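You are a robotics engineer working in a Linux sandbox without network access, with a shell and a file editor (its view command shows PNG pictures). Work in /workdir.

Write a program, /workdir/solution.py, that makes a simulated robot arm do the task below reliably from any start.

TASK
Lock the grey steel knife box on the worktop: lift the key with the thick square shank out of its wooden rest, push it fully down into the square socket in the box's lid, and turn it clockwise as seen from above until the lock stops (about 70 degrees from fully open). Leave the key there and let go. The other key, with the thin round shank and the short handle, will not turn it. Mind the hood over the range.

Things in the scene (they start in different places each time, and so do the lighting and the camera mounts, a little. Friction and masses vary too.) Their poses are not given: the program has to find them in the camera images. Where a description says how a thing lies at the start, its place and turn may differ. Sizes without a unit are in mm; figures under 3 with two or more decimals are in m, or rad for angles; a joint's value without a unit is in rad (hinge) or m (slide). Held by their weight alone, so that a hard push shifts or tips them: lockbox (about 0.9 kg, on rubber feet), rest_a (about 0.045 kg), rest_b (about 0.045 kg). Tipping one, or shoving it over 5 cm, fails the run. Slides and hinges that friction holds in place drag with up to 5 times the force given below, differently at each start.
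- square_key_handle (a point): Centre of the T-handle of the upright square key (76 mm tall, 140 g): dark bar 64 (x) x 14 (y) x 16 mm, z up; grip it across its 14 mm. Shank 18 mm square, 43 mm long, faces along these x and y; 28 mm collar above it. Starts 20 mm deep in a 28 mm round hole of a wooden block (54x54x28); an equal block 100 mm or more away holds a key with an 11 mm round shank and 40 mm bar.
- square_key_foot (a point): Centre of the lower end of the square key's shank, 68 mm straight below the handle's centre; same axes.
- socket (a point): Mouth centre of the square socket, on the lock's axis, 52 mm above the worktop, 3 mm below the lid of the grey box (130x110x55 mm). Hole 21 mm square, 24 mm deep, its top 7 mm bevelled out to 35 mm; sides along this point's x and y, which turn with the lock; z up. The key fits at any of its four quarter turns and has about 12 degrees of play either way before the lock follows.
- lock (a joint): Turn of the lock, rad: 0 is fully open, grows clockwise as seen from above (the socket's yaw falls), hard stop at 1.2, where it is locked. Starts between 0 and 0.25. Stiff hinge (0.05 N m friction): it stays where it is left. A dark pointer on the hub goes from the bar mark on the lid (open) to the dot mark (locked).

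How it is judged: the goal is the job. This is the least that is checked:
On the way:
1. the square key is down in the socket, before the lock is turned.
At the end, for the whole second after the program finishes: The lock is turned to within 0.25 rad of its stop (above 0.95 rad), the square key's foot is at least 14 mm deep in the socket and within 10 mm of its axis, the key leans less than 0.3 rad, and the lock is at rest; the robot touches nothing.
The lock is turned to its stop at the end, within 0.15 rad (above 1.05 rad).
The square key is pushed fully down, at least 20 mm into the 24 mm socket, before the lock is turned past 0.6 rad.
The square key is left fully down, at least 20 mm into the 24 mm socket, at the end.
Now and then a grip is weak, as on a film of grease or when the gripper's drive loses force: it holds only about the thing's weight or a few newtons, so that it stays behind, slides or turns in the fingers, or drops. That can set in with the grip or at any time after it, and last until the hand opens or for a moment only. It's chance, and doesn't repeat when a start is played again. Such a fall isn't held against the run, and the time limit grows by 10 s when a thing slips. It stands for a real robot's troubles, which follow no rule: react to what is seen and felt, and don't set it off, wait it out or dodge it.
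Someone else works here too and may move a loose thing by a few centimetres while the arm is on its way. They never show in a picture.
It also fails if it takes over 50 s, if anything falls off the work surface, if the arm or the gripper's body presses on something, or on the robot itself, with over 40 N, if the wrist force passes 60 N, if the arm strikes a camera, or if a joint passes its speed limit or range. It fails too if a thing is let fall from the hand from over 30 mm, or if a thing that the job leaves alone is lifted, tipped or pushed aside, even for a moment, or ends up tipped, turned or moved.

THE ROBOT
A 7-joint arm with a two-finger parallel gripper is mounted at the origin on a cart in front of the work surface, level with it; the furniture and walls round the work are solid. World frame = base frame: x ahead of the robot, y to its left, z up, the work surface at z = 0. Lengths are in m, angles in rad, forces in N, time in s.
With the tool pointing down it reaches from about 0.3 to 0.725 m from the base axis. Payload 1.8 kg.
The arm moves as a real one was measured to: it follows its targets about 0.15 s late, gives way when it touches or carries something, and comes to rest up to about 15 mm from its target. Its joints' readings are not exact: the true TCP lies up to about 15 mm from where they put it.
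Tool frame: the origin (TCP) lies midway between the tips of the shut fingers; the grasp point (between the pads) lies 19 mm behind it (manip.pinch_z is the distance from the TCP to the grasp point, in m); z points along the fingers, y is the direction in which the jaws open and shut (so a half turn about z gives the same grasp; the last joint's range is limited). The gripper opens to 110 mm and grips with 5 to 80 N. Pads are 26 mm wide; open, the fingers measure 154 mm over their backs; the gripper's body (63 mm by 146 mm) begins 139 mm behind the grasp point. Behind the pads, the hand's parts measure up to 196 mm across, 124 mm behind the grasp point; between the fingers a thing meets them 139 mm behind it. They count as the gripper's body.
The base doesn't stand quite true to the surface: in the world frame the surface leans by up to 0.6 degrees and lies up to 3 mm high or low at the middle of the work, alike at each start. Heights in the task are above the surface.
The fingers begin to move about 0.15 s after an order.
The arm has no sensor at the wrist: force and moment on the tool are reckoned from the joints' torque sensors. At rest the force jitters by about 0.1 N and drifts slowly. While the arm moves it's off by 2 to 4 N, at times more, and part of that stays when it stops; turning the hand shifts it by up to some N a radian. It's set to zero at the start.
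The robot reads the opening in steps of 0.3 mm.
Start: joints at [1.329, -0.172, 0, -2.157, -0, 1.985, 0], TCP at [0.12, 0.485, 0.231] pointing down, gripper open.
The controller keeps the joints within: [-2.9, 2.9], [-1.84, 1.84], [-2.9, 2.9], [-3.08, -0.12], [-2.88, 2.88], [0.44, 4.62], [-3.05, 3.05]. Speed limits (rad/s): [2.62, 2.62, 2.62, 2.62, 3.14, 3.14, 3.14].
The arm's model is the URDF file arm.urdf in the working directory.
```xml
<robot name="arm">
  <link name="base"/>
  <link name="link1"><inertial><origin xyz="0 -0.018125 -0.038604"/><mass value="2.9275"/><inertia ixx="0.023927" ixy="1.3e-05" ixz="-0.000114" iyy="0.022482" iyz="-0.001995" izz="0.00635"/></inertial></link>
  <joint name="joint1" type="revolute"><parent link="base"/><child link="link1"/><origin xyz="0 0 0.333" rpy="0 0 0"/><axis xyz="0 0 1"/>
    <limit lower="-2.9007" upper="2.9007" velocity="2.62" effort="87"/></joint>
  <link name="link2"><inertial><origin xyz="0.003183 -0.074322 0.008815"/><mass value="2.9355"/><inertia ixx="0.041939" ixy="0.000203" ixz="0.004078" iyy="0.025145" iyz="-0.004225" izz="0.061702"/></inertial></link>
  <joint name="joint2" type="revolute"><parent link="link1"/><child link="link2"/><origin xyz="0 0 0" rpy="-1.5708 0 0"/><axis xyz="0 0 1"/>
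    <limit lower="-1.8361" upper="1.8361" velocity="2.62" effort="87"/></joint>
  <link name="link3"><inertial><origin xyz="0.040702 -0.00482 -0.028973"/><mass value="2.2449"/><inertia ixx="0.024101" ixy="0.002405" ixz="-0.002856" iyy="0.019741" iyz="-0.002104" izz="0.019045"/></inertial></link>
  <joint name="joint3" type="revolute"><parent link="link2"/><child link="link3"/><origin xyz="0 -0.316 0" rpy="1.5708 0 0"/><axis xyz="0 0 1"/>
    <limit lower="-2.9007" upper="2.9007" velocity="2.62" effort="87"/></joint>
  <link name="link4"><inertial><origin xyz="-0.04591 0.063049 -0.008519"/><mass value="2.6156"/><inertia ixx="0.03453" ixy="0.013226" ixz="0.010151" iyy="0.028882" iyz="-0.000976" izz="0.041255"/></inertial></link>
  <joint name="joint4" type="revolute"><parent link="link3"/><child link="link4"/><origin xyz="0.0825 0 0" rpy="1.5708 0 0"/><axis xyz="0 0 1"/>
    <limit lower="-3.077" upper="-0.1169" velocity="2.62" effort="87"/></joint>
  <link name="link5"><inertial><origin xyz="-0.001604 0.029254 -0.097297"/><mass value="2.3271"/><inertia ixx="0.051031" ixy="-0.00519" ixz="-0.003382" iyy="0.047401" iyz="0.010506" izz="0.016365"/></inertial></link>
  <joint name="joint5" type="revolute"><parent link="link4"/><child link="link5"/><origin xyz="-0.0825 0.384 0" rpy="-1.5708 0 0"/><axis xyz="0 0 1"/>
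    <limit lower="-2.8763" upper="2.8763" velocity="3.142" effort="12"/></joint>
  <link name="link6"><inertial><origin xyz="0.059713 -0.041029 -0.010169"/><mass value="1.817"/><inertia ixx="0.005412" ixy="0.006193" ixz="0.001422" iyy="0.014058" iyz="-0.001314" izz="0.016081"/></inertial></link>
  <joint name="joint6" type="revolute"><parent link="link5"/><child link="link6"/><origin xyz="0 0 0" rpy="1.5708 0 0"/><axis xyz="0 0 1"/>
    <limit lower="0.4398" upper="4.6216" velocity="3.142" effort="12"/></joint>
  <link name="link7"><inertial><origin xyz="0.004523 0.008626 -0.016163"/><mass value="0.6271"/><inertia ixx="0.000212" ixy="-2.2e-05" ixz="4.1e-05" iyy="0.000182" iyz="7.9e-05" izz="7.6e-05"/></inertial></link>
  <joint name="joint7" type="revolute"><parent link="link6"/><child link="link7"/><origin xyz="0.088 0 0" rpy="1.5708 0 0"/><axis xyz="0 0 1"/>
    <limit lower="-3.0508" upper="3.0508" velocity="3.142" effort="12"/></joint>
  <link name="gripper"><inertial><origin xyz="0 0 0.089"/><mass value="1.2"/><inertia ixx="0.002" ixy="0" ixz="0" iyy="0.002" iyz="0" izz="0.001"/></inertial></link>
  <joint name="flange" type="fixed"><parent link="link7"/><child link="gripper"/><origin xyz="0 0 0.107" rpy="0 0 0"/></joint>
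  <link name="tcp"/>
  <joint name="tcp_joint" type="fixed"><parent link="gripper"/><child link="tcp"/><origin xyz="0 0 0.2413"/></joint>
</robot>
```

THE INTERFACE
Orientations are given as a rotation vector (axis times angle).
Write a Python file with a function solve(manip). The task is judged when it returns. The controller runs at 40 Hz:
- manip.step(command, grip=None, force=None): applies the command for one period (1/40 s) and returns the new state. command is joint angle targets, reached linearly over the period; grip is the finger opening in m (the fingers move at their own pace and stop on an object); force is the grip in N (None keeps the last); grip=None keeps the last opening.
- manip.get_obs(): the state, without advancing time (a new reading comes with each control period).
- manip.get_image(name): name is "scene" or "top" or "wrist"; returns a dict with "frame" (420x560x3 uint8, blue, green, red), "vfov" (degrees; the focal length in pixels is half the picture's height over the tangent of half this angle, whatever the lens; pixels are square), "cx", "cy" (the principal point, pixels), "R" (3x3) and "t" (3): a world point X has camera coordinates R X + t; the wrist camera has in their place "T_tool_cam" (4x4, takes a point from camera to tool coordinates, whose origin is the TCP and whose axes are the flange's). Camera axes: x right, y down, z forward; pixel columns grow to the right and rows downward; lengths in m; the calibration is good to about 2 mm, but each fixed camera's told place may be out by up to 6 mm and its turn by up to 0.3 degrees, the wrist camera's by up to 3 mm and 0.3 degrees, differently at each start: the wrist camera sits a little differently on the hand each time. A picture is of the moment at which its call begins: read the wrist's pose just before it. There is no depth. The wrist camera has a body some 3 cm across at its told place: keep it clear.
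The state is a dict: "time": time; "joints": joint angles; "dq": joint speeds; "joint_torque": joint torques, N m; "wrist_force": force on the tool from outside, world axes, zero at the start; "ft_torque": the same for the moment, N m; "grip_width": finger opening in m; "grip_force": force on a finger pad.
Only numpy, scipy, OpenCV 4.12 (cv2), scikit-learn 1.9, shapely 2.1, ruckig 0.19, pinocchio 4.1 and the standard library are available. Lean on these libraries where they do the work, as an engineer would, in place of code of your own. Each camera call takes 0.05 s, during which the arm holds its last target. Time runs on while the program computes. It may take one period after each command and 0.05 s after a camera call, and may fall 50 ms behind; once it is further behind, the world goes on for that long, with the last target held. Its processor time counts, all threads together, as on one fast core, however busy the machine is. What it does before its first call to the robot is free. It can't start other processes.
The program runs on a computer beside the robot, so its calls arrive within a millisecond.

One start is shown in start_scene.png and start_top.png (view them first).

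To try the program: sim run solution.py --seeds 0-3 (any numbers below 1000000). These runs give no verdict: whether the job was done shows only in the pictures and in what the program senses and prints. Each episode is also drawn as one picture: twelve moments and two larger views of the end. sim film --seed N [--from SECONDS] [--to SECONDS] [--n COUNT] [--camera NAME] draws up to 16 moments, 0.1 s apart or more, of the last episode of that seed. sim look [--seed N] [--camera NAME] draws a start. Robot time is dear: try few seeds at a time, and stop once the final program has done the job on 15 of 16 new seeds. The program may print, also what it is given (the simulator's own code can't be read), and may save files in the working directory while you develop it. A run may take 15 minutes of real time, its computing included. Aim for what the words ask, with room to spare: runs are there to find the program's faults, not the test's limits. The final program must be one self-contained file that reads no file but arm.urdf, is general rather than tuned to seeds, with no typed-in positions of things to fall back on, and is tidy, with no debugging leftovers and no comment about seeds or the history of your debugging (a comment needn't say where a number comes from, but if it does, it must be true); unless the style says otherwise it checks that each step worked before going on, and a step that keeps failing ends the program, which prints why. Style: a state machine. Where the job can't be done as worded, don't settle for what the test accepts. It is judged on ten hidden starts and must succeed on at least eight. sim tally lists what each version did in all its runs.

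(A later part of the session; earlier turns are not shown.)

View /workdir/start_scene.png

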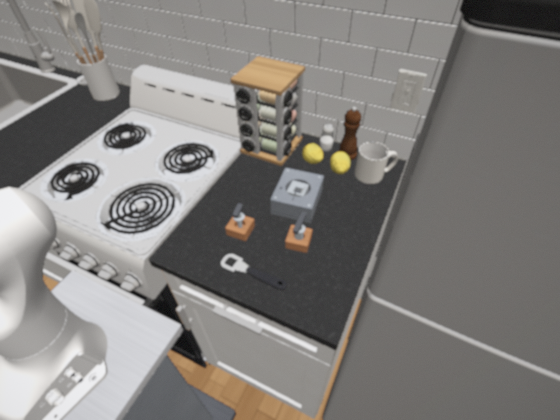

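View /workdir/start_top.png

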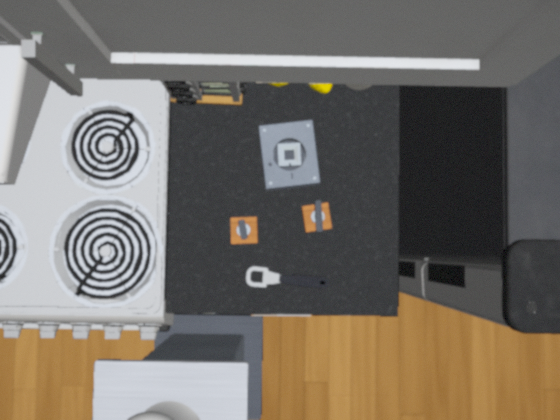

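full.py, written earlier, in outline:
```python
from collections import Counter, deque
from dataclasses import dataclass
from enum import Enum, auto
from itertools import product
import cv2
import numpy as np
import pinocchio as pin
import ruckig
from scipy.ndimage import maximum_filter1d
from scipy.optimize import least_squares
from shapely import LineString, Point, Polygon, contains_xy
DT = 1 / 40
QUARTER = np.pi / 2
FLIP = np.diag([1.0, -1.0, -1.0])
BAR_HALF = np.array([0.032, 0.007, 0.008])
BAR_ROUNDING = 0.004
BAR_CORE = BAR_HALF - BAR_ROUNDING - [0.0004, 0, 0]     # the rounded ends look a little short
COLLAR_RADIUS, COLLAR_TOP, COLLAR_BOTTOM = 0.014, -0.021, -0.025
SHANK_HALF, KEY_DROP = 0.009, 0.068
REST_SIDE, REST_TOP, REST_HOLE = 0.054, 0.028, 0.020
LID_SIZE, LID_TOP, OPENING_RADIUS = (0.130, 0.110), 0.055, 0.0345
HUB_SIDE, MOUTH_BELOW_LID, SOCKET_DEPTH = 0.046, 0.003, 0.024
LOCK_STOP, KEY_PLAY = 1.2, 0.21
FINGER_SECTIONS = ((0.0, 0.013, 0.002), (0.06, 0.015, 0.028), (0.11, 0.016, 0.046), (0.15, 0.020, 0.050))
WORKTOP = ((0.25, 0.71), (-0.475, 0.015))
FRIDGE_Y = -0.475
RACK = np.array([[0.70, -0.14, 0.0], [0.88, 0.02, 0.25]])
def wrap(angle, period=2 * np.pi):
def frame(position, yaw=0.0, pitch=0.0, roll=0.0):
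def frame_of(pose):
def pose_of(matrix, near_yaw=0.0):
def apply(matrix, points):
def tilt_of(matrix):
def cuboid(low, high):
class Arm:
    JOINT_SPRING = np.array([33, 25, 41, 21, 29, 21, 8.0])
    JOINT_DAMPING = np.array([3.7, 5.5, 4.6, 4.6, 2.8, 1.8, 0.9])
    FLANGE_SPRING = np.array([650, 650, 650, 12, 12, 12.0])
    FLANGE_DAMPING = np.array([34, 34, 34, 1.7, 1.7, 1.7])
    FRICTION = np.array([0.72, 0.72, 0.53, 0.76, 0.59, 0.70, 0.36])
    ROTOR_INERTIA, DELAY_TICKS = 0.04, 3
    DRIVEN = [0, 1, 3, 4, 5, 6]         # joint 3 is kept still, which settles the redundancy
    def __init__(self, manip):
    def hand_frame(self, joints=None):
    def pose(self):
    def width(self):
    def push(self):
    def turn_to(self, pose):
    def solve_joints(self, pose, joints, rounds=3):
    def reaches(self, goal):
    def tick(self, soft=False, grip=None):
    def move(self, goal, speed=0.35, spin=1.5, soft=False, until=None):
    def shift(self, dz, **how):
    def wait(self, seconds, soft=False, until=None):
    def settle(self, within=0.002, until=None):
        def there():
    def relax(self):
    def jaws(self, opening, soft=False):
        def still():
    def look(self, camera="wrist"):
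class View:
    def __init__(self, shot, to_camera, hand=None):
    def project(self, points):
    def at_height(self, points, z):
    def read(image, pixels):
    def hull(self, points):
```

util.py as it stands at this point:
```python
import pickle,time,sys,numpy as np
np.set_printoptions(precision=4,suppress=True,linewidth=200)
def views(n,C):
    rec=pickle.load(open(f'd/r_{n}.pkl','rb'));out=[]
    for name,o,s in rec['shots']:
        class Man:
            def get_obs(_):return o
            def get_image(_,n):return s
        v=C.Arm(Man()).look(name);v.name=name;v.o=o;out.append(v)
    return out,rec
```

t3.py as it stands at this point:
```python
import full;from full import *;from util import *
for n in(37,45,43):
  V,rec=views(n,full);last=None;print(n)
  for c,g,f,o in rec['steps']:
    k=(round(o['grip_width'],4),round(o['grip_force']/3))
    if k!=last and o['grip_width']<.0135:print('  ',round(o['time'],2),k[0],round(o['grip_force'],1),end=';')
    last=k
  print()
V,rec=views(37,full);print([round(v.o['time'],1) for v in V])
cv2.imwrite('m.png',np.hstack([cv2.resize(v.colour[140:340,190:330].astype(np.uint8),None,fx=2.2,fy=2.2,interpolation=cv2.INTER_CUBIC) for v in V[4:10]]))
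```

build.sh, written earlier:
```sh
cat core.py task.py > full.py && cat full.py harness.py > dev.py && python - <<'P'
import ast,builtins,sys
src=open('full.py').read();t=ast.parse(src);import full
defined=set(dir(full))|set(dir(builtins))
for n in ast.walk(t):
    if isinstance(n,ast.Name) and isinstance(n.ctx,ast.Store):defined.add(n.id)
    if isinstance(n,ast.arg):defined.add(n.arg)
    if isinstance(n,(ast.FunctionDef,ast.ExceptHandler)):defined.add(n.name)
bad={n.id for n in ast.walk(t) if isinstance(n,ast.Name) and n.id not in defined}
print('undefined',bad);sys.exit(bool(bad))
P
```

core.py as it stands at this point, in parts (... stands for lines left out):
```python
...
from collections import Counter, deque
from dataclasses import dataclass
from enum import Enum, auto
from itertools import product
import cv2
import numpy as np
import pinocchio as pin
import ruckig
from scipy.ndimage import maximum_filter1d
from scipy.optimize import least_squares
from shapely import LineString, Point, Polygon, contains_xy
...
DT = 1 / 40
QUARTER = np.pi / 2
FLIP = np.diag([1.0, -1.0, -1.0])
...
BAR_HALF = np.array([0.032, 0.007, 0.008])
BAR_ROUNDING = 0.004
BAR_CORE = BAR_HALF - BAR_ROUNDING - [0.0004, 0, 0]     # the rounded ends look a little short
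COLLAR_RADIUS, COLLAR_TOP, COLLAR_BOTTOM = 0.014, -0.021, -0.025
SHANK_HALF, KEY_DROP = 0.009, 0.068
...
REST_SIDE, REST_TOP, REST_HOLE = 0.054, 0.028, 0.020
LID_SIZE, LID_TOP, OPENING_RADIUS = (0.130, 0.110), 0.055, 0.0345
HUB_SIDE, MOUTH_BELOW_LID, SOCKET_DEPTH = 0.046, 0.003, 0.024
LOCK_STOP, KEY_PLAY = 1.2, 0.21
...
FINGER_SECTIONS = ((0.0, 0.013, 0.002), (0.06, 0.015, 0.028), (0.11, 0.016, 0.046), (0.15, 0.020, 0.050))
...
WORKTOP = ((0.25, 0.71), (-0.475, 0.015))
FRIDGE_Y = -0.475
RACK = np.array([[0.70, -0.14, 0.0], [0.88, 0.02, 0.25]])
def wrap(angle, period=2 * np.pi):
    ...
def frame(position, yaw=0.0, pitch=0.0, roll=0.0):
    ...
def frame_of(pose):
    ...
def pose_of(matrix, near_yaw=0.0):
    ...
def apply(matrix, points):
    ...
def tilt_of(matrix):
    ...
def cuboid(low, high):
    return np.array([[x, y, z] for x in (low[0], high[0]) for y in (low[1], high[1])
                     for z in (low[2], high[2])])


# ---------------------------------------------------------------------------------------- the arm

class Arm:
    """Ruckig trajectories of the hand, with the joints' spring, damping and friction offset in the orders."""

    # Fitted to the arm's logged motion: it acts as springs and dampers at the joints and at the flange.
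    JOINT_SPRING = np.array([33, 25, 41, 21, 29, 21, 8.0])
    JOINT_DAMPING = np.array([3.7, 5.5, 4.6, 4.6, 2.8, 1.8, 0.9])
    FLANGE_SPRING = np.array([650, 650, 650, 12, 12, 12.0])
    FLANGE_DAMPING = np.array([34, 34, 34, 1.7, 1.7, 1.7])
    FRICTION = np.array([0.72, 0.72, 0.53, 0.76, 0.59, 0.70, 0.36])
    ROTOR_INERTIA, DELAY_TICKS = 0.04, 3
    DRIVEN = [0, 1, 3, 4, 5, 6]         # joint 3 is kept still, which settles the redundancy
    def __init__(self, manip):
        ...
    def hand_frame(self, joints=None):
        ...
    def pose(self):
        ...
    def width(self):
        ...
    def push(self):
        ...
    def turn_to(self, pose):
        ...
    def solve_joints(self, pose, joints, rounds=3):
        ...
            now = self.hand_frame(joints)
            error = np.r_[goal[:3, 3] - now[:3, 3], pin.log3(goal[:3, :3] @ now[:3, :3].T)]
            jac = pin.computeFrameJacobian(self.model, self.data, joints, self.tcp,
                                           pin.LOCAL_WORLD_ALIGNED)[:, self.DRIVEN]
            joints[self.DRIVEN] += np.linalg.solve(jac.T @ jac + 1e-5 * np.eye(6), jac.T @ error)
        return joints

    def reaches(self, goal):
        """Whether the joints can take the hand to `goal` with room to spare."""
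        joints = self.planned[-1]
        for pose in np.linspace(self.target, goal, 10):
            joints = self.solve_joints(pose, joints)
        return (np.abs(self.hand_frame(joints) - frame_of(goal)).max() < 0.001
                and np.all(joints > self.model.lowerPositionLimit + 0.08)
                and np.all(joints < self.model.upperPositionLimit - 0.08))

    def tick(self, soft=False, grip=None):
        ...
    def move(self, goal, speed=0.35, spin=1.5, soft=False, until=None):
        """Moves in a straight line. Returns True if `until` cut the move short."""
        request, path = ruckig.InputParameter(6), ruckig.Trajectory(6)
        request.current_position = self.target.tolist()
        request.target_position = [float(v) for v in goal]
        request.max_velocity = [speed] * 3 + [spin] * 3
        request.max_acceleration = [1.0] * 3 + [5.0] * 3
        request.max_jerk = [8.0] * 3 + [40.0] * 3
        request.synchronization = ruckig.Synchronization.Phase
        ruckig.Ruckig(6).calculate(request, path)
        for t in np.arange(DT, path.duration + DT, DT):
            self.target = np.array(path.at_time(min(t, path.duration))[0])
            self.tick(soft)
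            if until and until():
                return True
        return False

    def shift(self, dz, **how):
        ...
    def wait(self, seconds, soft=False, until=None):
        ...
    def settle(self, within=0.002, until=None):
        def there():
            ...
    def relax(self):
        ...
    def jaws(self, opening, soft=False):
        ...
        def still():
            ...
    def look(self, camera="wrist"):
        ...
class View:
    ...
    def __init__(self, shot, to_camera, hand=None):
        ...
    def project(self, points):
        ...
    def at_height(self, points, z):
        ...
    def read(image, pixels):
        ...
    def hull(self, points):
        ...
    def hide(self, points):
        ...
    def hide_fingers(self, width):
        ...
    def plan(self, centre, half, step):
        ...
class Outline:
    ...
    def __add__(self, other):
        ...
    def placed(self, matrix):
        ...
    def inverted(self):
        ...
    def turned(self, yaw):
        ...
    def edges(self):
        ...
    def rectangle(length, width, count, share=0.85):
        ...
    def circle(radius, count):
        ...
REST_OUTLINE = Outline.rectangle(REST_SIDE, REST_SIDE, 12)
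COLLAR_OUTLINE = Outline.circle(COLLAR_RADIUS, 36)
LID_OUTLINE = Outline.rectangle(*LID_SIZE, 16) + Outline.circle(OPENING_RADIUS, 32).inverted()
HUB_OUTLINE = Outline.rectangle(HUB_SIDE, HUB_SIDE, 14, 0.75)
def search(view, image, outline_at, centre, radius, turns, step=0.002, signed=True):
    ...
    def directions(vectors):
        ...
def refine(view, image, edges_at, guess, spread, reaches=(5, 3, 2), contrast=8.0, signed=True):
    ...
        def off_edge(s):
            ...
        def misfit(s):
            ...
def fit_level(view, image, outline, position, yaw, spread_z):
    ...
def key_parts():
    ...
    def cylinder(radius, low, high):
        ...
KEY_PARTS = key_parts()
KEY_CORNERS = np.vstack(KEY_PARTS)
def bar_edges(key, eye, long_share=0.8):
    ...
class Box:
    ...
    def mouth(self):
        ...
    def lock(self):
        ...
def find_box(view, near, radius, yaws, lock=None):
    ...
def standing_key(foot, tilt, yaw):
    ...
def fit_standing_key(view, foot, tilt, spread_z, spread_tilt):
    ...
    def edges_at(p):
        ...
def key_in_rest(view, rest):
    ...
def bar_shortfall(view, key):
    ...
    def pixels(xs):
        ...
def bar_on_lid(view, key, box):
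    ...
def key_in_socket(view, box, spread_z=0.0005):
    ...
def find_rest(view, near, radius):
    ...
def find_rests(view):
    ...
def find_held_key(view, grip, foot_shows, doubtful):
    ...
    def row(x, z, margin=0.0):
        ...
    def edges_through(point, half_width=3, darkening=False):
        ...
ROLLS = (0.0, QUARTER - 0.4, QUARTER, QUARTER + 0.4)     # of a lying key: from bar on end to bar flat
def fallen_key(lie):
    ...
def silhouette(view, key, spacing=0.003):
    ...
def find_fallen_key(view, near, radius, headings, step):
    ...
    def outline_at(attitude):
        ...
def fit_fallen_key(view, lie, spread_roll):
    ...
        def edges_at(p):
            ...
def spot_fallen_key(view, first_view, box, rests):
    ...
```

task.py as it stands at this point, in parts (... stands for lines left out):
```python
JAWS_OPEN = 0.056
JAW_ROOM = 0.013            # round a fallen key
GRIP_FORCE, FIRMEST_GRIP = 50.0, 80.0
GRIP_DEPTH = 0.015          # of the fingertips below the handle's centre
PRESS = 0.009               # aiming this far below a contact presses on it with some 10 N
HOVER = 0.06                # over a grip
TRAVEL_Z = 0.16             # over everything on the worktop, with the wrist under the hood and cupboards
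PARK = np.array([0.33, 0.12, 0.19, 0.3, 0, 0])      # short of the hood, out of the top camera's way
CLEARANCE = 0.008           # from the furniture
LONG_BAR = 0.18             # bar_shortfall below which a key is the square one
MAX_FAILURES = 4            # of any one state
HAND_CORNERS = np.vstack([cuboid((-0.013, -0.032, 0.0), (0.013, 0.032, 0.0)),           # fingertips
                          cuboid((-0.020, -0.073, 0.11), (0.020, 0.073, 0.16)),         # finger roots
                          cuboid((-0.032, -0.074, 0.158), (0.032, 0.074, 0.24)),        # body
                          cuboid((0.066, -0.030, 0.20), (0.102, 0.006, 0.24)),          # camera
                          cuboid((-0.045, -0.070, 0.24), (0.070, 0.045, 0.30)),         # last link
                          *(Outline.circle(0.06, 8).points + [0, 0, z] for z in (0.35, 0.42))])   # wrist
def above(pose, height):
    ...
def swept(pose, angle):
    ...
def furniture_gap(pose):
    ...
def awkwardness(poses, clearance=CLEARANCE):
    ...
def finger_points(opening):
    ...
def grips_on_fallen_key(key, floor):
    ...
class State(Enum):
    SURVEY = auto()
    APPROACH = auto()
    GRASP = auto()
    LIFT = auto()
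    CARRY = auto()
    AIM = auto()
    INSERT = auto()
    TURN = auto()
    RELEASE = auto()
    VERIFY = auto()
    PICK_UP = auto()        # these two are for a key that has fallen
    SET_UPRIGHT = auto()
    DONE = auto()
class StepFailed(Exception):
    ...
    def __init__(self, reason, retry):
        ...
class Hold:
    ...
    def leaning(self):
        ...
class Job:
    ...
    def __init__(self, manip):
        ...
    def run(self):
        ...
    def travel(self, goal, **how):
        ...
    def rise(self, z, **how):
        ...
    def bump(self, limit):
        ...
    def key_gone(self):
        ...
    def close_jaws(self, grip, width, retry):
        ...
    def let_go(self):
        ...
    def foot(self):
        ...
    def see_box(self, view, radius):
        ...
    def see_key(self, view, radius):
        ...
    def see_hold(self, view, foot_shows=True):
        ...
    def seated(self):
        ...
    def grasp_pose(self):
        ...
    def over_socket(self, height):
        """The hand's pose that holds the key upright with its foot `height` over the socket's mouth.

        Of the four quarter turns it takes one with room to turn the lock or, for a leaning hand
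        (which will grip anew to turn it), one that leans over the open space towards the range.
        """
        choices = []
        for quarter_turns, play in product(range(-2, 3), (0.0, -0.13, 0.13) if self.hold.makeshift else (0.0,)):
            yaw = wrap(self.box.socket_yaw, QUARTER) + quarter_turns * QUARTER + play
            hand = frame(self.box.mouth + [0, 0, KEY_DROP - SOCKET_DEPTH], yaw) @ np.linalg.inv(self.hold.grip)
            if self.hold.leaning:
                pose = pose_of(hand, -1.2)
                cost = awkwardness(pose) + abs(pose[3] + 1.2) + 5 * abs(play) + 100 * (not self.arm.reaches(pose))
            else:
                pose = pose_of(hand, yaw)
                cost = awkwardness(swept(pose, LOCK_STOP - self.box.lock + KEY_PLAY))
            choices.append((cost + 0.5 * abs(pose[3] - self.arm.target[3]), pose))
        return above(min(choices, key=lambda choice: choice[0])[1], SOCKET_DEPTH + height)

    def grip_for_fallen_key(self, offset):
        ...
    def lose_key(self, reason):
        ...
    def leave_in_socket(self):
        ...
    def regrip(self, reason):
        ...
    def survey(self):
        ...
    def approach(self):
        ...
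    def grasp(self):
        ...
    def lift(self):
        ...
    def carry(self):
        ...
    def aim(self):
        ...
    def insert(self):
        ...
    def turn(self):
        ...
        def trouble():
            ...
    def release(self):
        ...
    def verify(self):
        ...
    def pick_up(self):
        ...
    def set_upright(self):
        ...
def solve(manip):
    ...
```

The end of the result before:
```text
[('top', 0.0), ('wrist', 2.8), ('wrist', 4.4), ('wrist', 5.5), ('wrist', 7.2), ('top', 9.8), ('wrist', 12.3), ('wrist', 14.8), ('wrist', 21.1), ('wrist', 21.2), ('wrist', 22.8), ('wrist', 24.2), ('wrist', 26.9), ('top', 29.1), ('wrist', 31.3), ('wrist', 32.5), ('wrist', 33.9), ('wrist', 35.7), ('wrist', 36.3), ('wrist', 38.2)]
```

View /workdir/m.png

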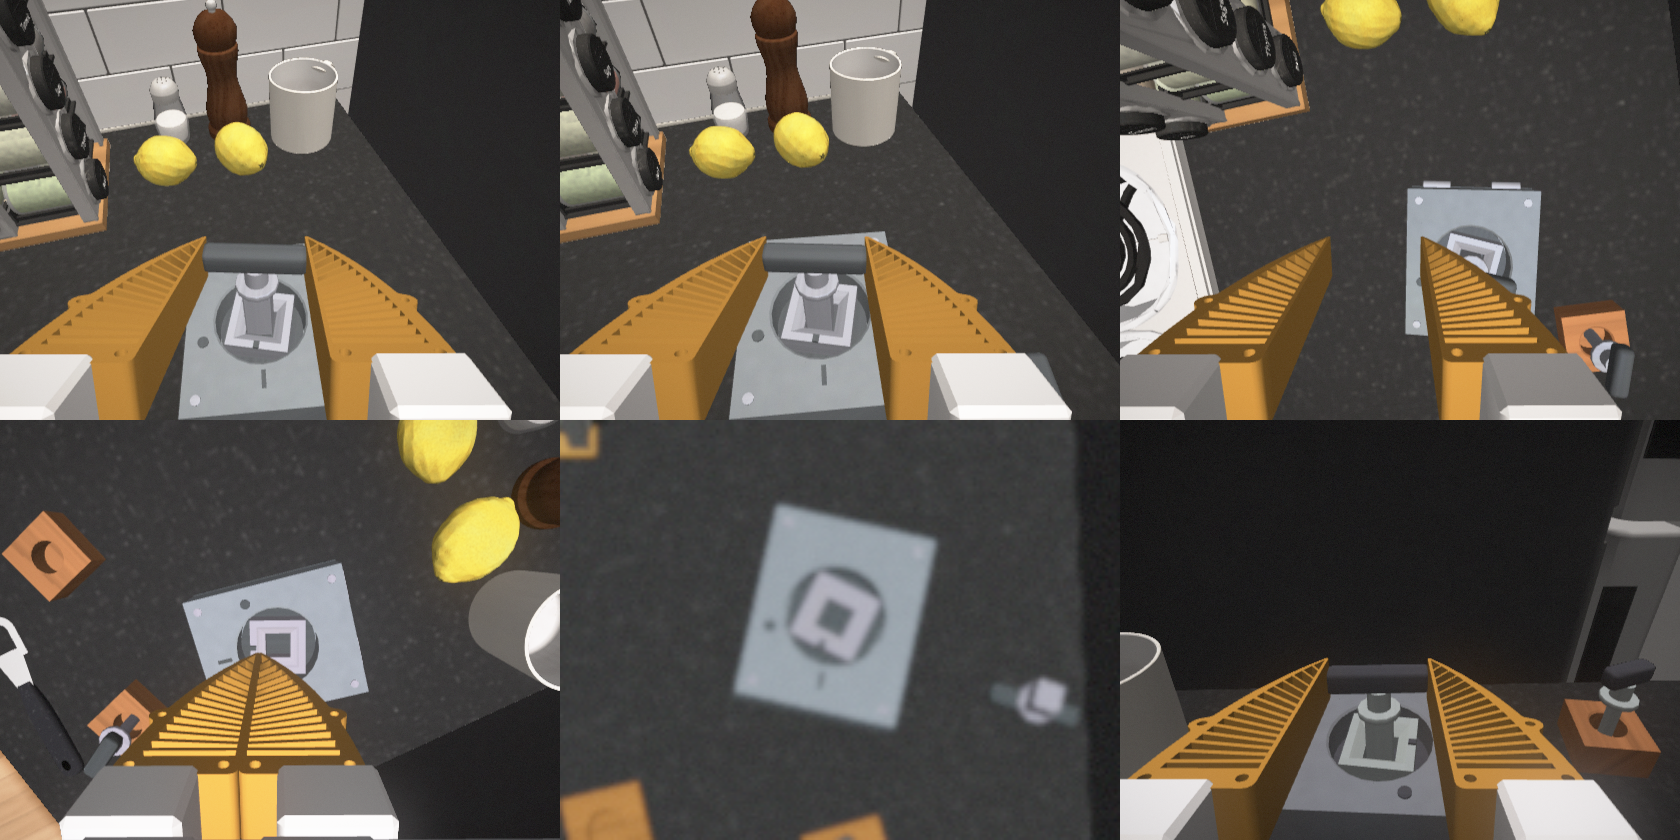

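```bash
cd /workdir; cat > t3.py <<'E'
import full;from full import *;from util import *
V,rec=views(50,full)
class Man:
    def get_obs(s):return rec['steps'][0][3]
a=Arm(Man())
for c,g,f,o in rec['steps'][::7]:
  if 18<o['time']<28:print(round(o['time'],2),pose_of(a.hand_frame(o['joints'])).round(3),o['wrist_force'].round(1),o['joints'].round(2),np.abs(o['dq']).max().round(2))
E
python t3.py
```

```text
18.11 [ 0.489 -0.168  0.168  0.877  0.283  0.032] [-0.7  2.2 -2.6] [-0.19  0.09 -0.   -2.01 -0.25  1.92 -0.96] 0.61
18.28 [ 0.482 -0.183  0.168  0.666  0.234  0.029] [ 0.4  3.  -0.3] [-0.26  0.08 -0.   -2.01 -0.18  1.92 -0.85] 0.66
18.46 [ 0.475 -0.198  0.168  0.455  0.184  0.023] [ 0.6  3.5 -1.7] [-0.32  0.07 -0.   -2.03 -0.12  1.94 -0.73] 0.7
18.63 [ 0.467 -0.213  0.168  0.244  0.133  0.015] [-0.1  3.  -1.3] [-0.39  0.03 -0.   -2.07 -0.07  1.98 -0.6 ] 0.76
18.81 [ 0.459 -0.228  0.168  0.033  0.081  0.009] [ 1.7  1.4 -1.3] [-0.44 -0.01 -0.   -2.13 -0.03  2.04 -0.46] 0.82
18.98 [ 0.45  -0.242  0.168 -0.177  0.03   0.003] [ 1.5  2.1 -0.8] [-0.49 -0.06 -0.   -2.19 -0.01  2.1  -0.31] 0.86
19.16 [ 0.444 -0.25   0.168 -0.306 -0.001 -0.001] [ 2.4  1.9 -2.8] [-0.51 -0.09 -0.   -2.23 -0.    2.15 -0.21] 0.23
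19.33 [ 0.443 -0.25   0.168 -0.31  -0.003 -0.001] [ 2.6  3.4 -0.8] [-0.51 -0.09 -0.   -2.24 -0.    2.15 -0.2 ] 0.05
19.51 [ 0.444 -0.25   0.168 -0.304 -0.046  0.001] [ 4.4  1.  -1.1] [-0.52 -0.13 -0.   -2.29  0.01  2.21 -0.22] 0.94
19.68 [ 0.445 -0.252  0.168 -0.301 -0.237  0.   ] [ 4.3  1.8 -1.2] [-0.54 -0.28 -0.   -2.51  0.09  2.47 -0.3 ] 1.75
19.86 [ 0.442 -0.251  0.17  -0.297 -0.453 -0.004] [ 2.5  0.3 -0.4] [-0.54 -0.42 -0.   -2.75  0.28  2.77 -0.48] 1.72
20.03 [ 0.436 -0.251  0.168 -0.28  -0.615 -0.028] [ 2.3  1.9 -1.9] [-0.47 -0.47 -0.   -2.9   0.67  3.01 -0.82] 2.47
20.21 [ 0.435 -0.259  0.174 -0.264 -0.694 -0.038] [6.1 0.3 2.6] [-0.42 -0.47 -0.   -2.88  1.1   3.07 -1.22] 2.48
20.38 [ 0.418 -0.259  0.158 -0.283 -0.735 -0.004] [ 4.1 -1.5 -0.7] [-0.44 -0.46 -0.01 -2.87  1.54  3.03 -1.67] 2.58
20.56 [ 0.42  -0.24   0.146 -0.3   -0.818  0.053] [ 1.4  0.9 -0.1] [-0.48 -0.46 -0.01 -2.88  1.97  2.94 -2.11] 2.47
20.73 [ 0.435 -0.24   0.155 -0.298 -0.947  0.021] [ 3.3  3.1 -3.4] [-0.53 -0.45 -0.01 -2.88  2.36  2.84 -2.53] 1.74
20.91 [ 0.44  -0.253  0.167 -0.285 -0.995 -0.023] [ 4.1  0.4 -1.8] [-0.55 -0.45 -0.01 -2.87  2.46  2.82 -2.64] 0.07
21.08 [ 0.442 -0.254  0.169 -0.282 -1.    -0.026] [ 3.1  0.6 -1.2] [-0.55 -0.45 -0.   -2.86  2.46  2.82 -2.64] 0.01
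21.36 [ 0.443 -0.253  0.169 -0.285 -1.    -0.022] [ 3.1  0.5 -1.1] [-0.55 -0.45 -0.   -2.86  2.46  2.82 -2.64] 0.01
21.53 [ 0.455 -0.255  0.166 -0.285 -1.003 -0.018] [ 1.6  2.6 -0.4] [-0.55 -0.4  -0.   -2.83  2.5   2.8  -2.67] 0.63
21.71 [ 0.484 -0.261  0.156 -0.28  -1.004 -0.013] [ 3.2  0.9 -0.7] [-0.54 -0.28 -0.   -2.74  2.55  2.77 -2.73] 0.68
21.88 [ 0.511 -0.267  0.144 -0.277 -0.999 -0.008] [ 2.6  0.4 -0.2] [-0.53 -0.16 -0.   -2.66  2.59  2.75 -2.76] 0.61
22.06 [ 0.535 -0.272  0.133 -0.275 -0.996 -0.002] [4.7 1.4 0.1] [-0.51 -0.07 -0.   -2.59  2.61  2.73 -2.78] 0.32
22.23 [ 0.537 -0.272  0.13  -0.275 -0.993 -0.   ] [3.8 0.6 0.5] [-0.51 -0.06 -0.   -2.58  2.61  2.73 -2.78] 0.03
22.41 [ 0.536 -0.272  0.131 -0.275 -0.993 -0.   ] [4.1 0.9 0.1] [-0.51 -0.06 -0.   -2.58  2.61  2.73 -2.78] 0.01
22.58 [ 0.536 -0.271  0.131 -0.276 -0.994  0.001] [4.5 0.6 0. ] [-0.51 -0.07 -0.   -2.58  2.61  2.73 -2.78] 0.01
22.76 [ 0.535 -0.271  0.131 -0.276 -0.994  0.001] [ 4.3  0.8 -0.2] [-0.51 -0.07 -0.   -2.59  2.61  2.73 -2.78] 0.01
22.98 [ 0.535 -0.271  0.132 -0.274 -0.994 -0.   ] [3.5 1.1 0.1] [-0.51 -0.07 -0.   -2.59  2.61  2.73 -2.78] 0.01
23.16 [ 0.536 -0.27   0.128 -0.281 -0.998  0.011] [4.  0.8 0.2] [-0.52 -0.06 -0.   -2.59  2.61  2.72 -2.78] 0.13
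23.33 [ 0.536 -0.269  0.122 -0.286 -0.999  0.016] [ 3.2 -0.   0.1] [-0.52 -0.04 -0.   -2.59  2.62  2.7  -2.79] 0.1
23.51 [ 0.538 -0.27   0.118 -0.287 -1.007  0.018] [3.4 0.4 0.9] [-0.52 -0.03 -0.   -2.59  2.63  2.67 -2.81] 0.09
23.68 [ 0.539 -0.271  0.114 -0.287 -1.015  0.018] [5.5 1.4 2.2] [-0.53 -0.01 -0.   -2.59  2.64  2.65 -2.83] 0.14
23.86 [ 0.542 -0.272  0.111 -0.288 -1.026  0.019] [4.9 1.  4.3] [-0.53  0.   -0.   -2.59  2.66  2.63 -2.84] 0.11
24.03 [ 0.541 -0.271  0.107 -0.289 -1.02   0.02 ] [5.9 0.6 1.4] [-0.53  0.01 -0.   -2.59  2.66  2.63 -2.84] 0.01
24.26 [ 0.541 -0.271  0.107 -0.289 -1.02   0.02 ] [6.5 0.2 1.4] [-0.53  0.01 -0.   -2.59  2.66  2.63 -2.84] 0.0
24.43 [ 0.541 -0.271  0.107 -0.289 -1.02   0.02 ] [4.  1.7 2.1] [-0.53  0.01 -0.   -2.59  2.66  2.63 -2.84] 0.01
24.61 [ 0.541 -0.271  0.107 -0.289 -1.02   0.02 ] [4.  1.6 2.4] [-0.53  0.01 -0.   -2.59  2.66  2.63 -2.84] 0.0
24.78 [ 0.541 -0.271  0.107 -0.289 -1.02   0.02 ] [3.4 1.8 2.4] [-0.53  0.01 -0.   -2.59  2.66  2.63 -2.84] 0.0
24.96 [ 0.533 -0.268  0.112 -0.299 -1.022  0.033] [ 7.7 -0.1  0. ] [-0.54 -0.03 -0.   -2.62  2.64  2.63 -2.82] 0.52
25.13 [ 0.506 -0.262  0.13  -0.303 -1.025  0.036] [ 2.9  3.4 -0.6] [-0.55 -0.14 -0.   -2.71  2.58  2.65 -2.77] 0.63
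25.31 [ 0.499 -0.259  0.138 -0.299 -1.031  0.032] [ 5.2 -0.1 -0.7] [-0.56 -0.19 -0.   -2.73  2.57  2.66 -2.76] 0.02
25.48 [ 0.499 -0.259  0.14  -0.296 -1.025  0.028] [ 3.9  1.3 -2.1] [-0.55 -0.2  -0.   -2.73  2.56  2.68 -2.75] 0.26
25.66 [ 0.5   -0.259  0.15  -0.292 -1.021  0.023] [4.7 1.1 0.5] [-0.54 -0.22 -0.   -2.72  2.54  2.71 -2.72] 0.03
25.83 [ 0.499 -0.259  0.149 -0.29  -1.015  0.021] [ 3.1  1.4 -1.7] [-0.54 -0.22 -0.   -2.72  2.54  2.72 -2.72] 0.31
26.01 [ 0.501 -0.262  0.15  -0.294 -0.906  0.016] [1.9 1.1 0.4] [-0.48 -0.2  -0.   -2.63  2.41  2.9  -2.54] 1.98
26.18 [ 0.513 -0.264  0.152 -0.308 -0.78   0.008] [7.6 2.8 3.5] [-0.38 -0.15  0.   -2.54  2.08  3.08 -2.12] 2.57
26.36 [ 0.523 -0.28   0.153 -0.31  -0.726  0.017] [-1.3  0.9 -2.1] [-0.38 -0.11 -0.   -2.54  1.65  3.08 -1.7 ] 2.55
26.53 [ 0.58  -0.256  0.183 -0.283 -0.707  0.141] [3.1 0.2 1.1] [-0.41 -0.09 -0.   -2.45  1.2   2.9  -1.29] 2.51
26.71 [ 0.616 -0.2    0.19  -0.218 -0.54   0.25 ] [3.7 2.  2.2] [-0.41 -0.02 -0.   -2.29  0.77  2.63 -0.88] 2.45
26.88 [ 0.584 -0.202  0.164 -0.189 -0.243  0.187] [5.3 4.1 1.1] [-0.43  0.07 -0.   -2.12  0.34  2.36 -0.49] 2.46
27.25 [ 0.528 -0.273  0.146 -0.299  0.011 -0.009] [ 3.8  2.3 -0.2] [-0.47  0.19 -0.   -1.94 -0.01  2.12 -0.17] 0.03
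27.43 [ 0.529 -0.269  0.155 -0.292  0.012 -0.009] [ 1.8  3.2 -1.2] [-0.46  0.18 -0.   -1.93 -0.01  2.1  -0.17] 0.17
27.6 [ 0.529 -0.269  0.16  -0.292  0.01  -0.01 ] [ 3.4  2.6 -1.3] [-0.46  0.17 -0.   -1.93 -0.01  2.09 -0.17] 0.03
27.77 [ 0.525 -0.26   0.159 -0.28   0.009 -0.01 ] [ 4.8 -2.7  0. ] [-0.45  0.15 -0.   -1.96 -0.01  2.1  -0.17] 0.46
27.95 [ 0.506 -0.218  0.163 -0.216  0.005 -0.009] [ 4.  -0.5 -0.3] [-0.4   0.04 -0.   -2.09 -0.01  2.13 -0.18] 0.98
```

```bash
cd /workdir; python - <<'E'
s=open('core.py').read()
a=s.index("    def reaches(");b=s.index("    def tick(")
s=s[:a]+'''    def joint_path(self, poses):
        path = [self.planned[-1]]
        for pose in poses:
            path.append(self.solve_joints(pose, path[-1]))
        return np.array(path)

    def reaches(self, goal):
        """Whether the joints can take the hand to `goal` with room to spare."""
        path = self.joint_path(np.linspace(self.target, goal, 16))
        return (np.abs(self.hand_frame(path[-1]) - frame_of(goal)).max() < 0.001
                and np.all(path > self.model.lowerPositionLimit + 0.08)
                and np.all(path < self.model.upperPositionLimit - 0.08))

'''+s[b:]
s=s.replace('''        for t in np.arange(DT, path.duration + DT, DT):
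''','''        times = np.linspace(0, path.duration, 25)
        strides = np.diff(self.joint_path([np.array(path.at_time(t)[0]) for t in times])[1:], axis=0)
        haste = np.max(np.abs(strides) / self.model.velocityLimit) / max(times[1], 1e-3)
        step = DT * np.clip(0.65 / (haste + 1e-9), 0.2, 1.0)
        for t in np.arange(step, path.duration + step, step):
''').replace('''"""Moves in a straight line. Returns True if `until` cut the move short."""''','''"""Moves in a straight line, slower if a joint would have to race. True if `until` cut it short."""''')
s=s.replace("    # Fitted to the arm's logged motion: it acts as springs and dampers at the joints and at the flange.","    # The arm acts as springs and dampers at the joints and at the flange; values fitted to its motion.")
open('core.py','w').write(s)
s=open('task.py').read()
a=s.index("                cost = awkwardness(pose) + abs");b=s.index("        return above(min(choices")
s=s[:a]+'''                under_way = abs(pose[3] - self.arm.target[3]) < 0.06
                cost = (awkwardness(pose) + 100 * (not self.arm.reaches(pose))
                        + abs(pose[3] + 1.3) + 5 * abs(play) - under_way)
            else:
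                pose = pose_of(hand, yaw)
                turning = swept(pose, LOCK_STOP - self.box.lock + KEY_PLAY)
                cost = awkwardness(turning) + abs(pose[3] - self.arm.target[3])
            choices.append((cost, pose))
'''+s[b:]
s=s.replace("pose_of(hand, -1.2)","pose_of(hand, -1.3)")
open('task.py','w').write(s)
E
bash build.sh && grep -v "DBG" full.py > solution.py && awk 'length>120{print FILENAME": "FNR": "length}' solution.py; sed -n 1,440p solution.py
```

```text
undefined set()
solution.py: 743: 122
"""Lock the knife box with the square key: a state machine led by the cameras and the joint torques.

Lengths are in m, angles in rad. A hand pose is (x, y, z, yaw, pitch, roll), where zero angles
mean that the fingers point down and the jaws open along the world's y axis.
"""
from collections import Counter, deque
from dataclasses import dataclass
from enum import Enum, auto
from itertools import product

import cv2
import numpy as np
import pinocchio as pin
import ruckig
from scipy.ndimage import maximum_filter1d
from scipy.optimize import least_squares
from shapely import LineString, Point, Polygon, contains_xy

cv2.setNumThreads(1)

DT = 1 / 40
QUARTER = np.pi / 2
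FLIP = np.diag([1.0, -1.0, -1.0])

# The key, in a frame at its handle's centre with z up.
BAR_HALF = np.array([0.032, 0.007, 0.008])
BAR_ROUNDING = 0.004
BAR_CORE = BAR_HALF - BAR_ROUNDING - [0.0004, 0, 0]     # the rounded ends look a little short
COLLAR_RADIUS, COLLAR_TOP, COLLAR_BOTTOM = 0.014, -0.021, -0.025
SHANK_HALF, KEY_DROP = 0.009, 0.068
# Its rest, and the box.
REST_SIDE, REST_TOP, REST_HOLE = 0.054, 0.028, 0.020
LID_SIZE, LID_TOP, OPENING_RADIUS = (0.130, 0.110), 0.055, 0.0345
HUB_SIDE, MOUTH_BELOW_LID, SOCKET_DEPTH = 0.046, 0.003, 0.024
LOCK_STOP, KEY_PLAY = 1.2, 0.21
# A finger: distance from its tip, half its width there, and its thickness.
FINGER_SECTIONS = ((0.0, 0.013, 0.002), (0.06, 0.015, 0.028), (0.11, 0.016, 0.046), (0.15, 0.020, 0.050))
# The kitchen: the free part of the worktop (x and y bounds), the side of the fridge,
# and the lower and upper bounds of the spice rack.
WORKTOP = ((0.25, 0.71), (-0.475, 0.015))
FRIDGE_Y = -0.475
RACK = np.array([[0.70, -0.14, 0.0], [0.88, 0.02, 0.25]])


def wrap(angle, period=2 * np.pi):
    return (angle + period / 2) % period - period / 2


def frame(position, yaw=0.0, pitch=0.0, roll=0.0):
    out = np.eye(4)
    out[:3, :3] = pin.rpy.rpyToMatrix(float(roll), float(pitch), float(yaw))
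    out[:3, 3] = position
    return out


def frame_of(pose):
    return frame(pose[:3], *pose[3:])


def pose_of(matrix, near_yaw=0.0):
    roll, pitch, yaw = pin.rpy.matrixToRpy(matrix[:3, :3].copy())
    return np.r_[matrix[:3, 3], near_yaw + wrap(yaw - near_yaw), pitch, roll]


def apply(matrix, points):
    return np.asarray(points) @ matrix[:3, :3].T + matrix[:3, 3]


def tilt_of(matrix):
    return np.arccos(np.clip(matrix[2, 2], -1, 1))


def cuboid(low, high):
    return np.array([[x, y, z] for x in (low[0], high[0]) for y in (low[1], high[1])
                     for z in (low[2], high[2])])


# ---------------------------------------------------------------------------------------- the arm

class Arm:
    """Ruckig trajectories of the hand, with the joints' spring, damping and friction offset in the orders."""

    # The arm acts as springs and dampers at the joints and at the flange; values fitted to its motion.
    JOINT_SPRING = np.array([33, 25, 41, 21, 29, 21, 8.0])
    JOINT_DAMPING = np.array([3.7, 5.5, 4.6, 4.6, 2.8, 1.8, 0.9])
    FLANGE_SPRING = np.array([650, 650, 650, 12, 12, 12.0])
    FLANGE_DAMPING = np.array([34, 34, 34, 1.7, 1.7, 1.7])
    FRICTION = np.array([0.72, 0.72, 0.53, 0.76, 0.59, 0.70, 0.36])
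    ROTOR_INERTIA, DELAY_TICKS = 0.04, 3
    DRIVEN = [0, 1, 3, 4, 5, 6]         # joint 3 is kept still, which settles the redundancy

    def __init__(self, manip):
        self.manip = manip
        self.model = pin.buildModelFromUrdf("arm.urdf")
        self.data = self.model.createData()
        self.tcp, self.flange = self.model.getFrameId("tcp"), self.model.getFrameId("gripper")
        self.obs = manip.get_obs()
        self.order = np.array(self.obs["joints"])
        self.target = pose_of(self.hand_frame())
        self.planned = deque([self.order.copy()] * (self.DELAY_TICKS + 1), maxlen=self.DELAY_TICKS + 1)
        self.trim = np.zeros(7)
        self.grip_force = None

    def hand_frame(self, joints=None):
        """The tool frame, turned over so that its z axis points up the fingers."""
        pin.framesForwardKinematics(self.model, self.data,
                                    np.asarray(self.obs["joints"] if joints is None else joints))
        out = self.data.oMf[self.tcp].homogeneous.copy()
        out[:3, :3] = out[:3, :3] @ FLIP
        return out

    @property
    def pose(self):
        return pose_of(self.hand_frame(), self.target[3])

    @property
    def width(self):
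        return self.obs["grip_width"]

    @property
    def push(self):
        return self.obs["wrist_force"][2]

    def turn_to(self, pose):
        """The angle between the hand's attitude and that of `pose`."""
        return np.linalg.norm(pin.log3(frame_of(pose)[:3, :3] @ self.hand_frame()[:3, :3].T))

    def solve_joints(self, pose, joints, rounds=3):
        goal, joints = frame_of(pose), joints.copy()
        for _ in range(rounds):
            now = self.hand_frame(joints)
            error = np.r_[goal[:3, 3] - now[:3, 3], pin.log3(goal[:3, :3] @ now[:3, :3].T)]
            jac = pin.computeFrameJacobian(self.model, self.data, joints, self.tcp,
                                           pin.LOCAL_WORLD_ALIGNED)[:, self.DRIVEN]
            joints[self.DRIVEN] += np.linalg.solve(jac.T @ jac + 1e-5 * np.eye(6), jac.T @ error)
        return joints

    def joint_path(self, poses):
        path = [self.planned[-1]]
        for pose in poses:
            path.append(self.solve_joints(pose, path[-1]))
        return np.array(path)

    def reaches(self, goal):
        """Whether the joints can take the hand to `goal` with room to spare."""
        path = self.joint_path(np.linspace(self.target, goal, 16))
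        return (np.abs(self.hand_frame(path[-1]) - frame_of(goal)).max() < 0.001
                and np.all(path > self.model.lowerPositionLimit + 0.08)
                and np.all(path < self.model.upperPositionLimit - 0.08))

    def tick(self, soft=False, grip=None):
        """One period towards self.target. A soft arm makes no effort against errors and so gives way."""
        low, high = self.model.lowerPositionLimit + 0.04, self.model.upperPositionLimit - 0.04
        joints = np.clip(self.solve_joints(self.target, self.planned[-1]), low, high)
        speed = (joints - self.planned[-1]) / DT
        acceleration = (joints - 2 * self.planned[-1] + self.planned[-2]) / DT ** 2
        self.planned.append(joints)
        error = np.zeros(7) if soft else self.planned[0] - self.obs["joints"]
        self.trim += DT * self.FRICTION * np.tanh(error / 0.005)
        self.trim = np.clip(self.trim, -2 * self.FRICTION, 2 * self.FRICTION)

        jac = pin.computeFrameJacobian(self.model, self.data, joints, self.flange, pin.LOCAL_WORLD_ALIGNED)
        spring = np.diag(self.JOINT_SPRING) + jac.T * self.FLANGE_SPRING @ jac
        damping = np.diag(self.JOINT_DAMPING) + jac.T * self.FLANGE_DAMPING @ jac
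        inertia = pin.crba(self.model, self.data, joints) + self.ROTOR_INERTIA * np.eye(7)
        torque = (inertia @ acceleration + damping @ speed + self.trim
                  + self.FRICTION * np.tanh(speed / 0.01 + error / 0.005))
        change = np.clip(joints + np.linalg.solve(spring, torque), low, high) - self.order
        self.order = self.order + change / max(1.0, np.max(np.abs(change) / (0.8 * DT * self.model.velocityLimit)))
        self.obs = self.manip.step(self.order, grip=grip, force=self.grip_force)

    def move(self, goal, speed=0.35, spin=1.5, soft=False, until=None):
        """Moves in a straight line, slower if a joint would have to race. True if `until` cut it short."""
        request, path = ruckig.InputParameter(6), ruckig.Trajectory(6)
        request.current_position = self.target.tolist()
        request.target_position = [float(v) for v in goal]
        request.max_velocity = [speed] * 3 + [spin] * 3
        request.max_acceleration = [1.0] * 3 + [5.0] * 3
        request.max_jerk = [8.0] * 3 + [40.0] * 3
        request.synchronization = ruckig.Synchronization.Phase
        ruckig.Ruckig(6).calculate(request, path)
        times = np.linspace(0, path.duration, 25)
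        strides = np.diff(self.joint_path([np.array(path.at_time(t)[0]) for t in times])[1:], axis=0)
        haste = np.max(np.abs(strides) / self.model.velocityLimit) / max(times[1], 1e-3)
        step = DT * np.clip(0.65 / (haste + 1e-9), 0.2, 1.0)
        for t in np.arange(step, path.duration + step, step):
            self.target = np.array(path.at_time(min(t, path.duration))[0])
            self.tick(soft)
            if until and until():
                return True
        return False

    def shift(self, dz, **how):
        return self.move(self.target + [0, 0, dz, 0, 0, 0], **how)

    def wait(self, seconds, soft=False, until=None):
        for _ in range(round(seconds / DT)):
            self.tick(soft)
            if until and until():
                return True
        return False

    def settle(self, within=0.002, until=None):
        def there():
            return (np.abs(self.target - self.pose)[:3].max() < within and self.turn_to(self.target) < 12 * within
                    and np.abs(self.obs["dq"]).max() < 0.03)
        self.wait(0.7, until=lambda: there() or (until and until()))

    def relax(self):
        """Takes the place where contact holds the hand as the target, which ends the pressing."""
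        self.target = self.pose
        self.planned.extend([np.array(self.obs["joints"])] * len(self.planned))

    def jaws(self, opening, soft=False):
        """Moves the fingers and waits until they stand still."""
        self.tick(soft, grip=opening)
        self.wait(0.2, soft)
        widths = deque(maxlen=4)

        def still():
            widths.append(self.width)
            return len(widths) == 4 and np.ptp(widths) < 0.0004
        self.wait(1.5, soft, still)

    def look(self, camera="wrist"):
        self.obs = self.manip.get_obs()
        hand, shot = self.hand_frame(), self.manip.get_image(camera)
        if camera != "wrist":
            to_camera = np.eye(4)
            to_camera[:3, :3], to_camera[:3, 3] = shot["R"], shot["t"]
            return View(shot, to_camera)
        view = View(shot, np.linalg.inv(hand @ frame((0, 0, 0), roll=np.pi) @ shot["T_tool_cam"]), hand)
        view.hide_fingers(self.width)
        return view


# ----------------------------------------------------------------------------------------- vision

class View:
    """A picture with its camera's place in the world, and a mask of the pixels to disregard."""

    def __init__(self, shot, to_camera, hand=None):
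        self.colour = shot["frame"].astype(np.float32)
        self.blue, self.green, self.red = cv2.split(self.colour)
        self.warmth = self.red - self.blue
        self.to_camera, self.hand = to_camera, hand
        self.eye = np.linalg.inv(to_camera)[:3, 3]
        self.focal = self.colour.shape[0] / 2 / np.tan(np.radians(shot["vfov"]) / 2)
        self.centre = np.array([shot["cx"], shot["cy"]])
        self.clear = np.ones(self.colour.shape[:2], np.float32)

    def project(self, points):
        seen = apply(self.to_camera, points)
        return self.focal * seen[..., :2] / seen[..., 2:] + self.centre

    def at_height(self, points, z):
        """The points at height z that look to be in the same places as the given ones."""
        rays = np.asarray(points) - self.eye
        return self.eye + rays * (z - self.eye[2]) / rays[..., 2:]

    @staticmethod
    def read(image, pixels):
        pixels = np.asarray(pixels, np.float32)
        if pixels.ndim == 2:
            return View.read(image, pixels[None])[0]
        return cv2.remap(image, pixels, None, cv2.INTER_LINEAR)

    def hull(self, points):
        return cv2.convexHull(np.round(self.project(points)).astype(np.int32))

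    def hide(self, points):
        """Disregards the convex body with these corners."""
        hull = self.hull(points)
        cv2.fillConvexPoly(self.clear, hull, 0)
        cv2.polylines(self.clear, [hull], True, 0, 3)

    def hide_fingers(self, width):
        for side in (-1, 1):
            for pair in zip(FINGER_SECTIONS, FINGER_SECTIONS[1:]):
                self.hide(apply(self.hand, [[x, side * (width / 2 + y), z] for z, half, thick in pair
                                            for x in (-half, half) for y in (-0.001, thick)]))

    def plan(self, centre, half, step):
        """Pixel map of a level square round `centre`; rows go along x and columns along y."""
        count = round(half / step)
        ticks = step * np.arange(-count, count + 1)
        grid = np.stack(np.meshgrid(ticks, ticks, [0.0], indexing="ij"), -1)[:, :, 0] + centre
        return grid, self.project(grid).astype(np.float32)


@dataclass
class Outline:
    """Points on the edges of a thing, with unit normals that point to the darker side."""
    points: np.ndarray
    normals: np.ndarray

    def __add__(self, other):
        return Outline(np.vstack([self.points, other.points]), np.vstack([self.normals, other.normals]))

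    def placed(self, matrix):
        return Outline(apply(matrix, self.points), self.normals @ matrix[:3, :3].T)

    def inverted(self):
        return Outline(self.points, -self.normals)

    def turned(self, yaw):
        return self.placed(frame((0, 0, 0), yaw))

    def edges(self):
        """Points, the edge's direction at each, and the normals."""
        return self.points, np.cross([0.0, 0.0, 1.0], self.normals), self.normals

    @staticmethod
    def rectangle(length, width, count, share=0.85):
        along = np.linspace(-share, share, count)
        points = [p for s in (-1, 1) for a in along for p in ([s, a, 0], [a, s, 0])]
        normals = [n for s in (-1, 1) for _ in along for n in ([s, 0, 0], [0, s, 0])]
        return Outline(np.array(points) * [length / 2, width / 2, 0], np.array(normals, float))

    @staticmethod
    def circle(radius, count):
        angles = np.linspace(0, 2 * np.pi, count, endpoint=False)
        outward = np.c_[np.cos(angles), np.sin(angles), np.zeros(count)]
        return Outline(radius * outward, outward)


REST_OUTLINE = Outline.rectangle(REST_SIDE, REST_SIDE, 12)
COLLAR_OUTLINE = Outline.circle(COLLAR_RADIUS, 36)
LID_OUTLINE = Outline.rectangle(*LID_SIZE, 16) + Outline.circle(OPENING_RADIUS, 32).inverted()
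HUB_OUTLINE = Outline.rectangle(HUB_SIDE, HUB_SIDE, 14, 0.75)


def search(view, image, outline_at, centre, radius, turns, step=0.002, signed=True):
    """Best placing near `centre` of the level outlines outline_at(turn): position, turn, and a score up to 1.

    Unless `signed`, it does not matter which side of an edge is the darker.
    """
    def directions(vectors):
        x, y = vectors[..., 0], vectors[..., 1]
        return vectors if signed else np.stack([x * x - y * y, 2 * x * y], -1)
    outlines = [outline_at(turn) for turn in turns]
    margin = int(max(np.abs(outline.points[:, :2]).max() for outline in outlines) / step) + 2
    grid, pixels = view.plan(centre, radius + margin * step, step)
    flat = view.read(image, pixels)
    slope = np.dstack([cv2.Sobel(flat, cv2.CV_32F, 0, 1), cv2.Sobel(flat, cv2.CV_32F, 1, 0)])
    slope /= np.linalg.norm(slope, axis=2, keepdims=True) + (60 if signed else 25)
    slope *= cv2.erode(view.read(view.clear, pixels), np.ones((3, 3)))[..., None]
    slope = cv2.GaussianBlur(directions(slope), (0, 0), 0.8)
    best = (np.asarray(centre), turns[0], -1.0)
    for turn, outline in zip(turns, outlines):
        template = np.zeros((2 * margin + 1, 2 * margin + 1, 2), np.float32)
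        cells = np.round(outline.points[:, :2] / step).astype(int) + margin
        np.add.at(template, tuple(cells.T), directions(-outline.normals[:, :2]) / len(cells))
        _, score, _, (column, row) = cv2.minMaxLoc(cv2.matchTemplate(slope, template, cv2.TM_CCORR))
        if score > best[2]:
            best = (grid[row + margin, column + margin], turn, score)
    return best


def refine(view, image, edges_at, guess, spread, reaches=(5, 3, 2), contrast=8.0, signed=True):
    """Fits a model's edges to the picture's. Returns the parameters and the count of edge points that agree.

    edges_at(parameters) gives points, edge directions and normals; `spread` says how far each
    parameter may be from the guess; `reaches` are the pixels searched in each round.
    """
    guess, spread = np.asarray(guess, float), np.asarray(spread, float)
    scaled, agreeing = np.zeros(len(guess)), 0
    for reach in reaches:
        points, tangents, normals = edges_at(guess + scaled * spread)
        pixels = view.project(points)
        across = (view.project(points + 0.001 * tangents) - pixels) @ [[0, 1], [-1, 0]]
        across /= np.linalg.norm(across, axis=1, keepdims=True) + 1e-9
        across *= np.sign(np.sum(across * (view.project(points + 0.001 * normals) - pixels), 1))[:, None]
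        steps = np.arange(-reach - 1, reach + 1.01, 0.5)
        lines = pixels[:, None] + steps[:, None] * across[:, None]
        profile, clear = view.read(image, lines), view.read(view.clear, lines) > 0.99
        fall = (profile[:, :-2] - profile[:, 2:]) * (clear[:, :-2] & clear[:, 2:])
        fall = np.maximum(fall, 0) if signed else np.abs(fall)
        offsets = steps[1:-1]
        peak = 1 + np.argmax((fall * np.exp(-0.5 * (offsets / (1.2 * reach)) ** 2))[:, 1:-1], 1)
        around = peak[:, None] + [-1, 0, 1]
        strength = np.take_along_axis(fall, around, 1)
        good = (strength[:, 1] > contrast) & clear[:, len(steps) // 2]
        if good.sum() < 6:
            return guess, 0
        found = (pixels + across * (np.sum(strength * offsets[around], 1) / (strength.sum(1) + 1e-6))[:, None])[good]

        def off_edge(s):
            return np.sum((view.project(edges_at(guess + s * spread)[0][good]) - found) * across[good], 1)

        def misfit(s):
            off = off_edge(s)
            return np.r_[off / (1 + (off / 0.8) ** 2) ** (0.25 if reach > 3 else 0.42), 0.7 * s]
        scaled = least_squares(misfit, scaled, max_nfev=6).x
        agreeing = int(np.sum(np.abs(off_edge(scaled)) < 1.0))
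    return guess + scaled * spread, agreeing


def fit_level(view, image, outline, position, yaw, spread_z):
    """Position and yaw of a level outline, and whether enough of it agrees with the picture."""
    fit, agreeing = refine(view, image, lambda p: outline.placed(frame(p[:3], p[3])).edges(),
                           np.r_[position, yaw], [0.01, 0.01, spread_z, 0.2])
    showing = view.read(view.clear, view.project(outline.placed(frame(fit[:3], fit[3])).points)).sum()
    return fit[:3], fit[3], agreeing >= max(18, 0.5 * showing)


def key_parts():
    """The key as convex bodies: bar, neck, collar and shank."""
    ring = Outline.circle(1.0, 12).points

    def cylinder(radius, low, high):
        return np.vstack([radius * ring + [0, 0, z] for z in (low, high)])
    return (cuboid(0.001 - BAR_HALF, BAR_HALF - 0.001), cylinder(0.007, COLLAR_TOP, 0.0),
            cylinder(COLLAR_RADIUS, COLLAR_BOTTOM, COLLAR_TOP),
            cuboid((-SHANK_HALF, -SHANK_HALF, -KEY_DROP), (SHANK_HALF, SHANK_HALF, COLLAR_BOTTOM)))


KEY_PARTS = key_parts()
KEY_CORNERS = np.vstack(KEY_PARTS)


def bar_edges(key, eye, long_share=0.8):
    """The silhouette of the dark rounded bar of a key at `key`, seen from `eye`."""
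    eye = apply(np.linalg.inv(key), eye)
    along, across = np.linspace(-long_share, long_share, 18) * BAR_HALF[0], np.linspace(-0.003, 0.003, 5)
    spine = np.array([[x, s * BAR_CORE[1], 0] for s in (-1, 1) for x in along]
                     + [[s * BAR_CORE[0], y, 0] for s in (-1, 1) for y in across])
    tangents = np.array([[s, 0, 0] for s in (-1, 1) for _ in along]
                        + [[0, -s, 0] for s in (-1, 1) for _ in across], float)
    outward = np.cross(eye - spine, tangents)
    outward /= np.linalg.norm(outward, axis=1, keepdims=True)
    points = spine + BAR_ROUNDING * outward
    points[:, 2] += np.sign(outward[:, 2]) * BAR_CORE[2]
    return apply(key, points), tangents @ key[:3, :3].T, -outward @ key[:3, :3].T


@dataclass
class Box:
    lid: np.ndarray
    yaw: float
```

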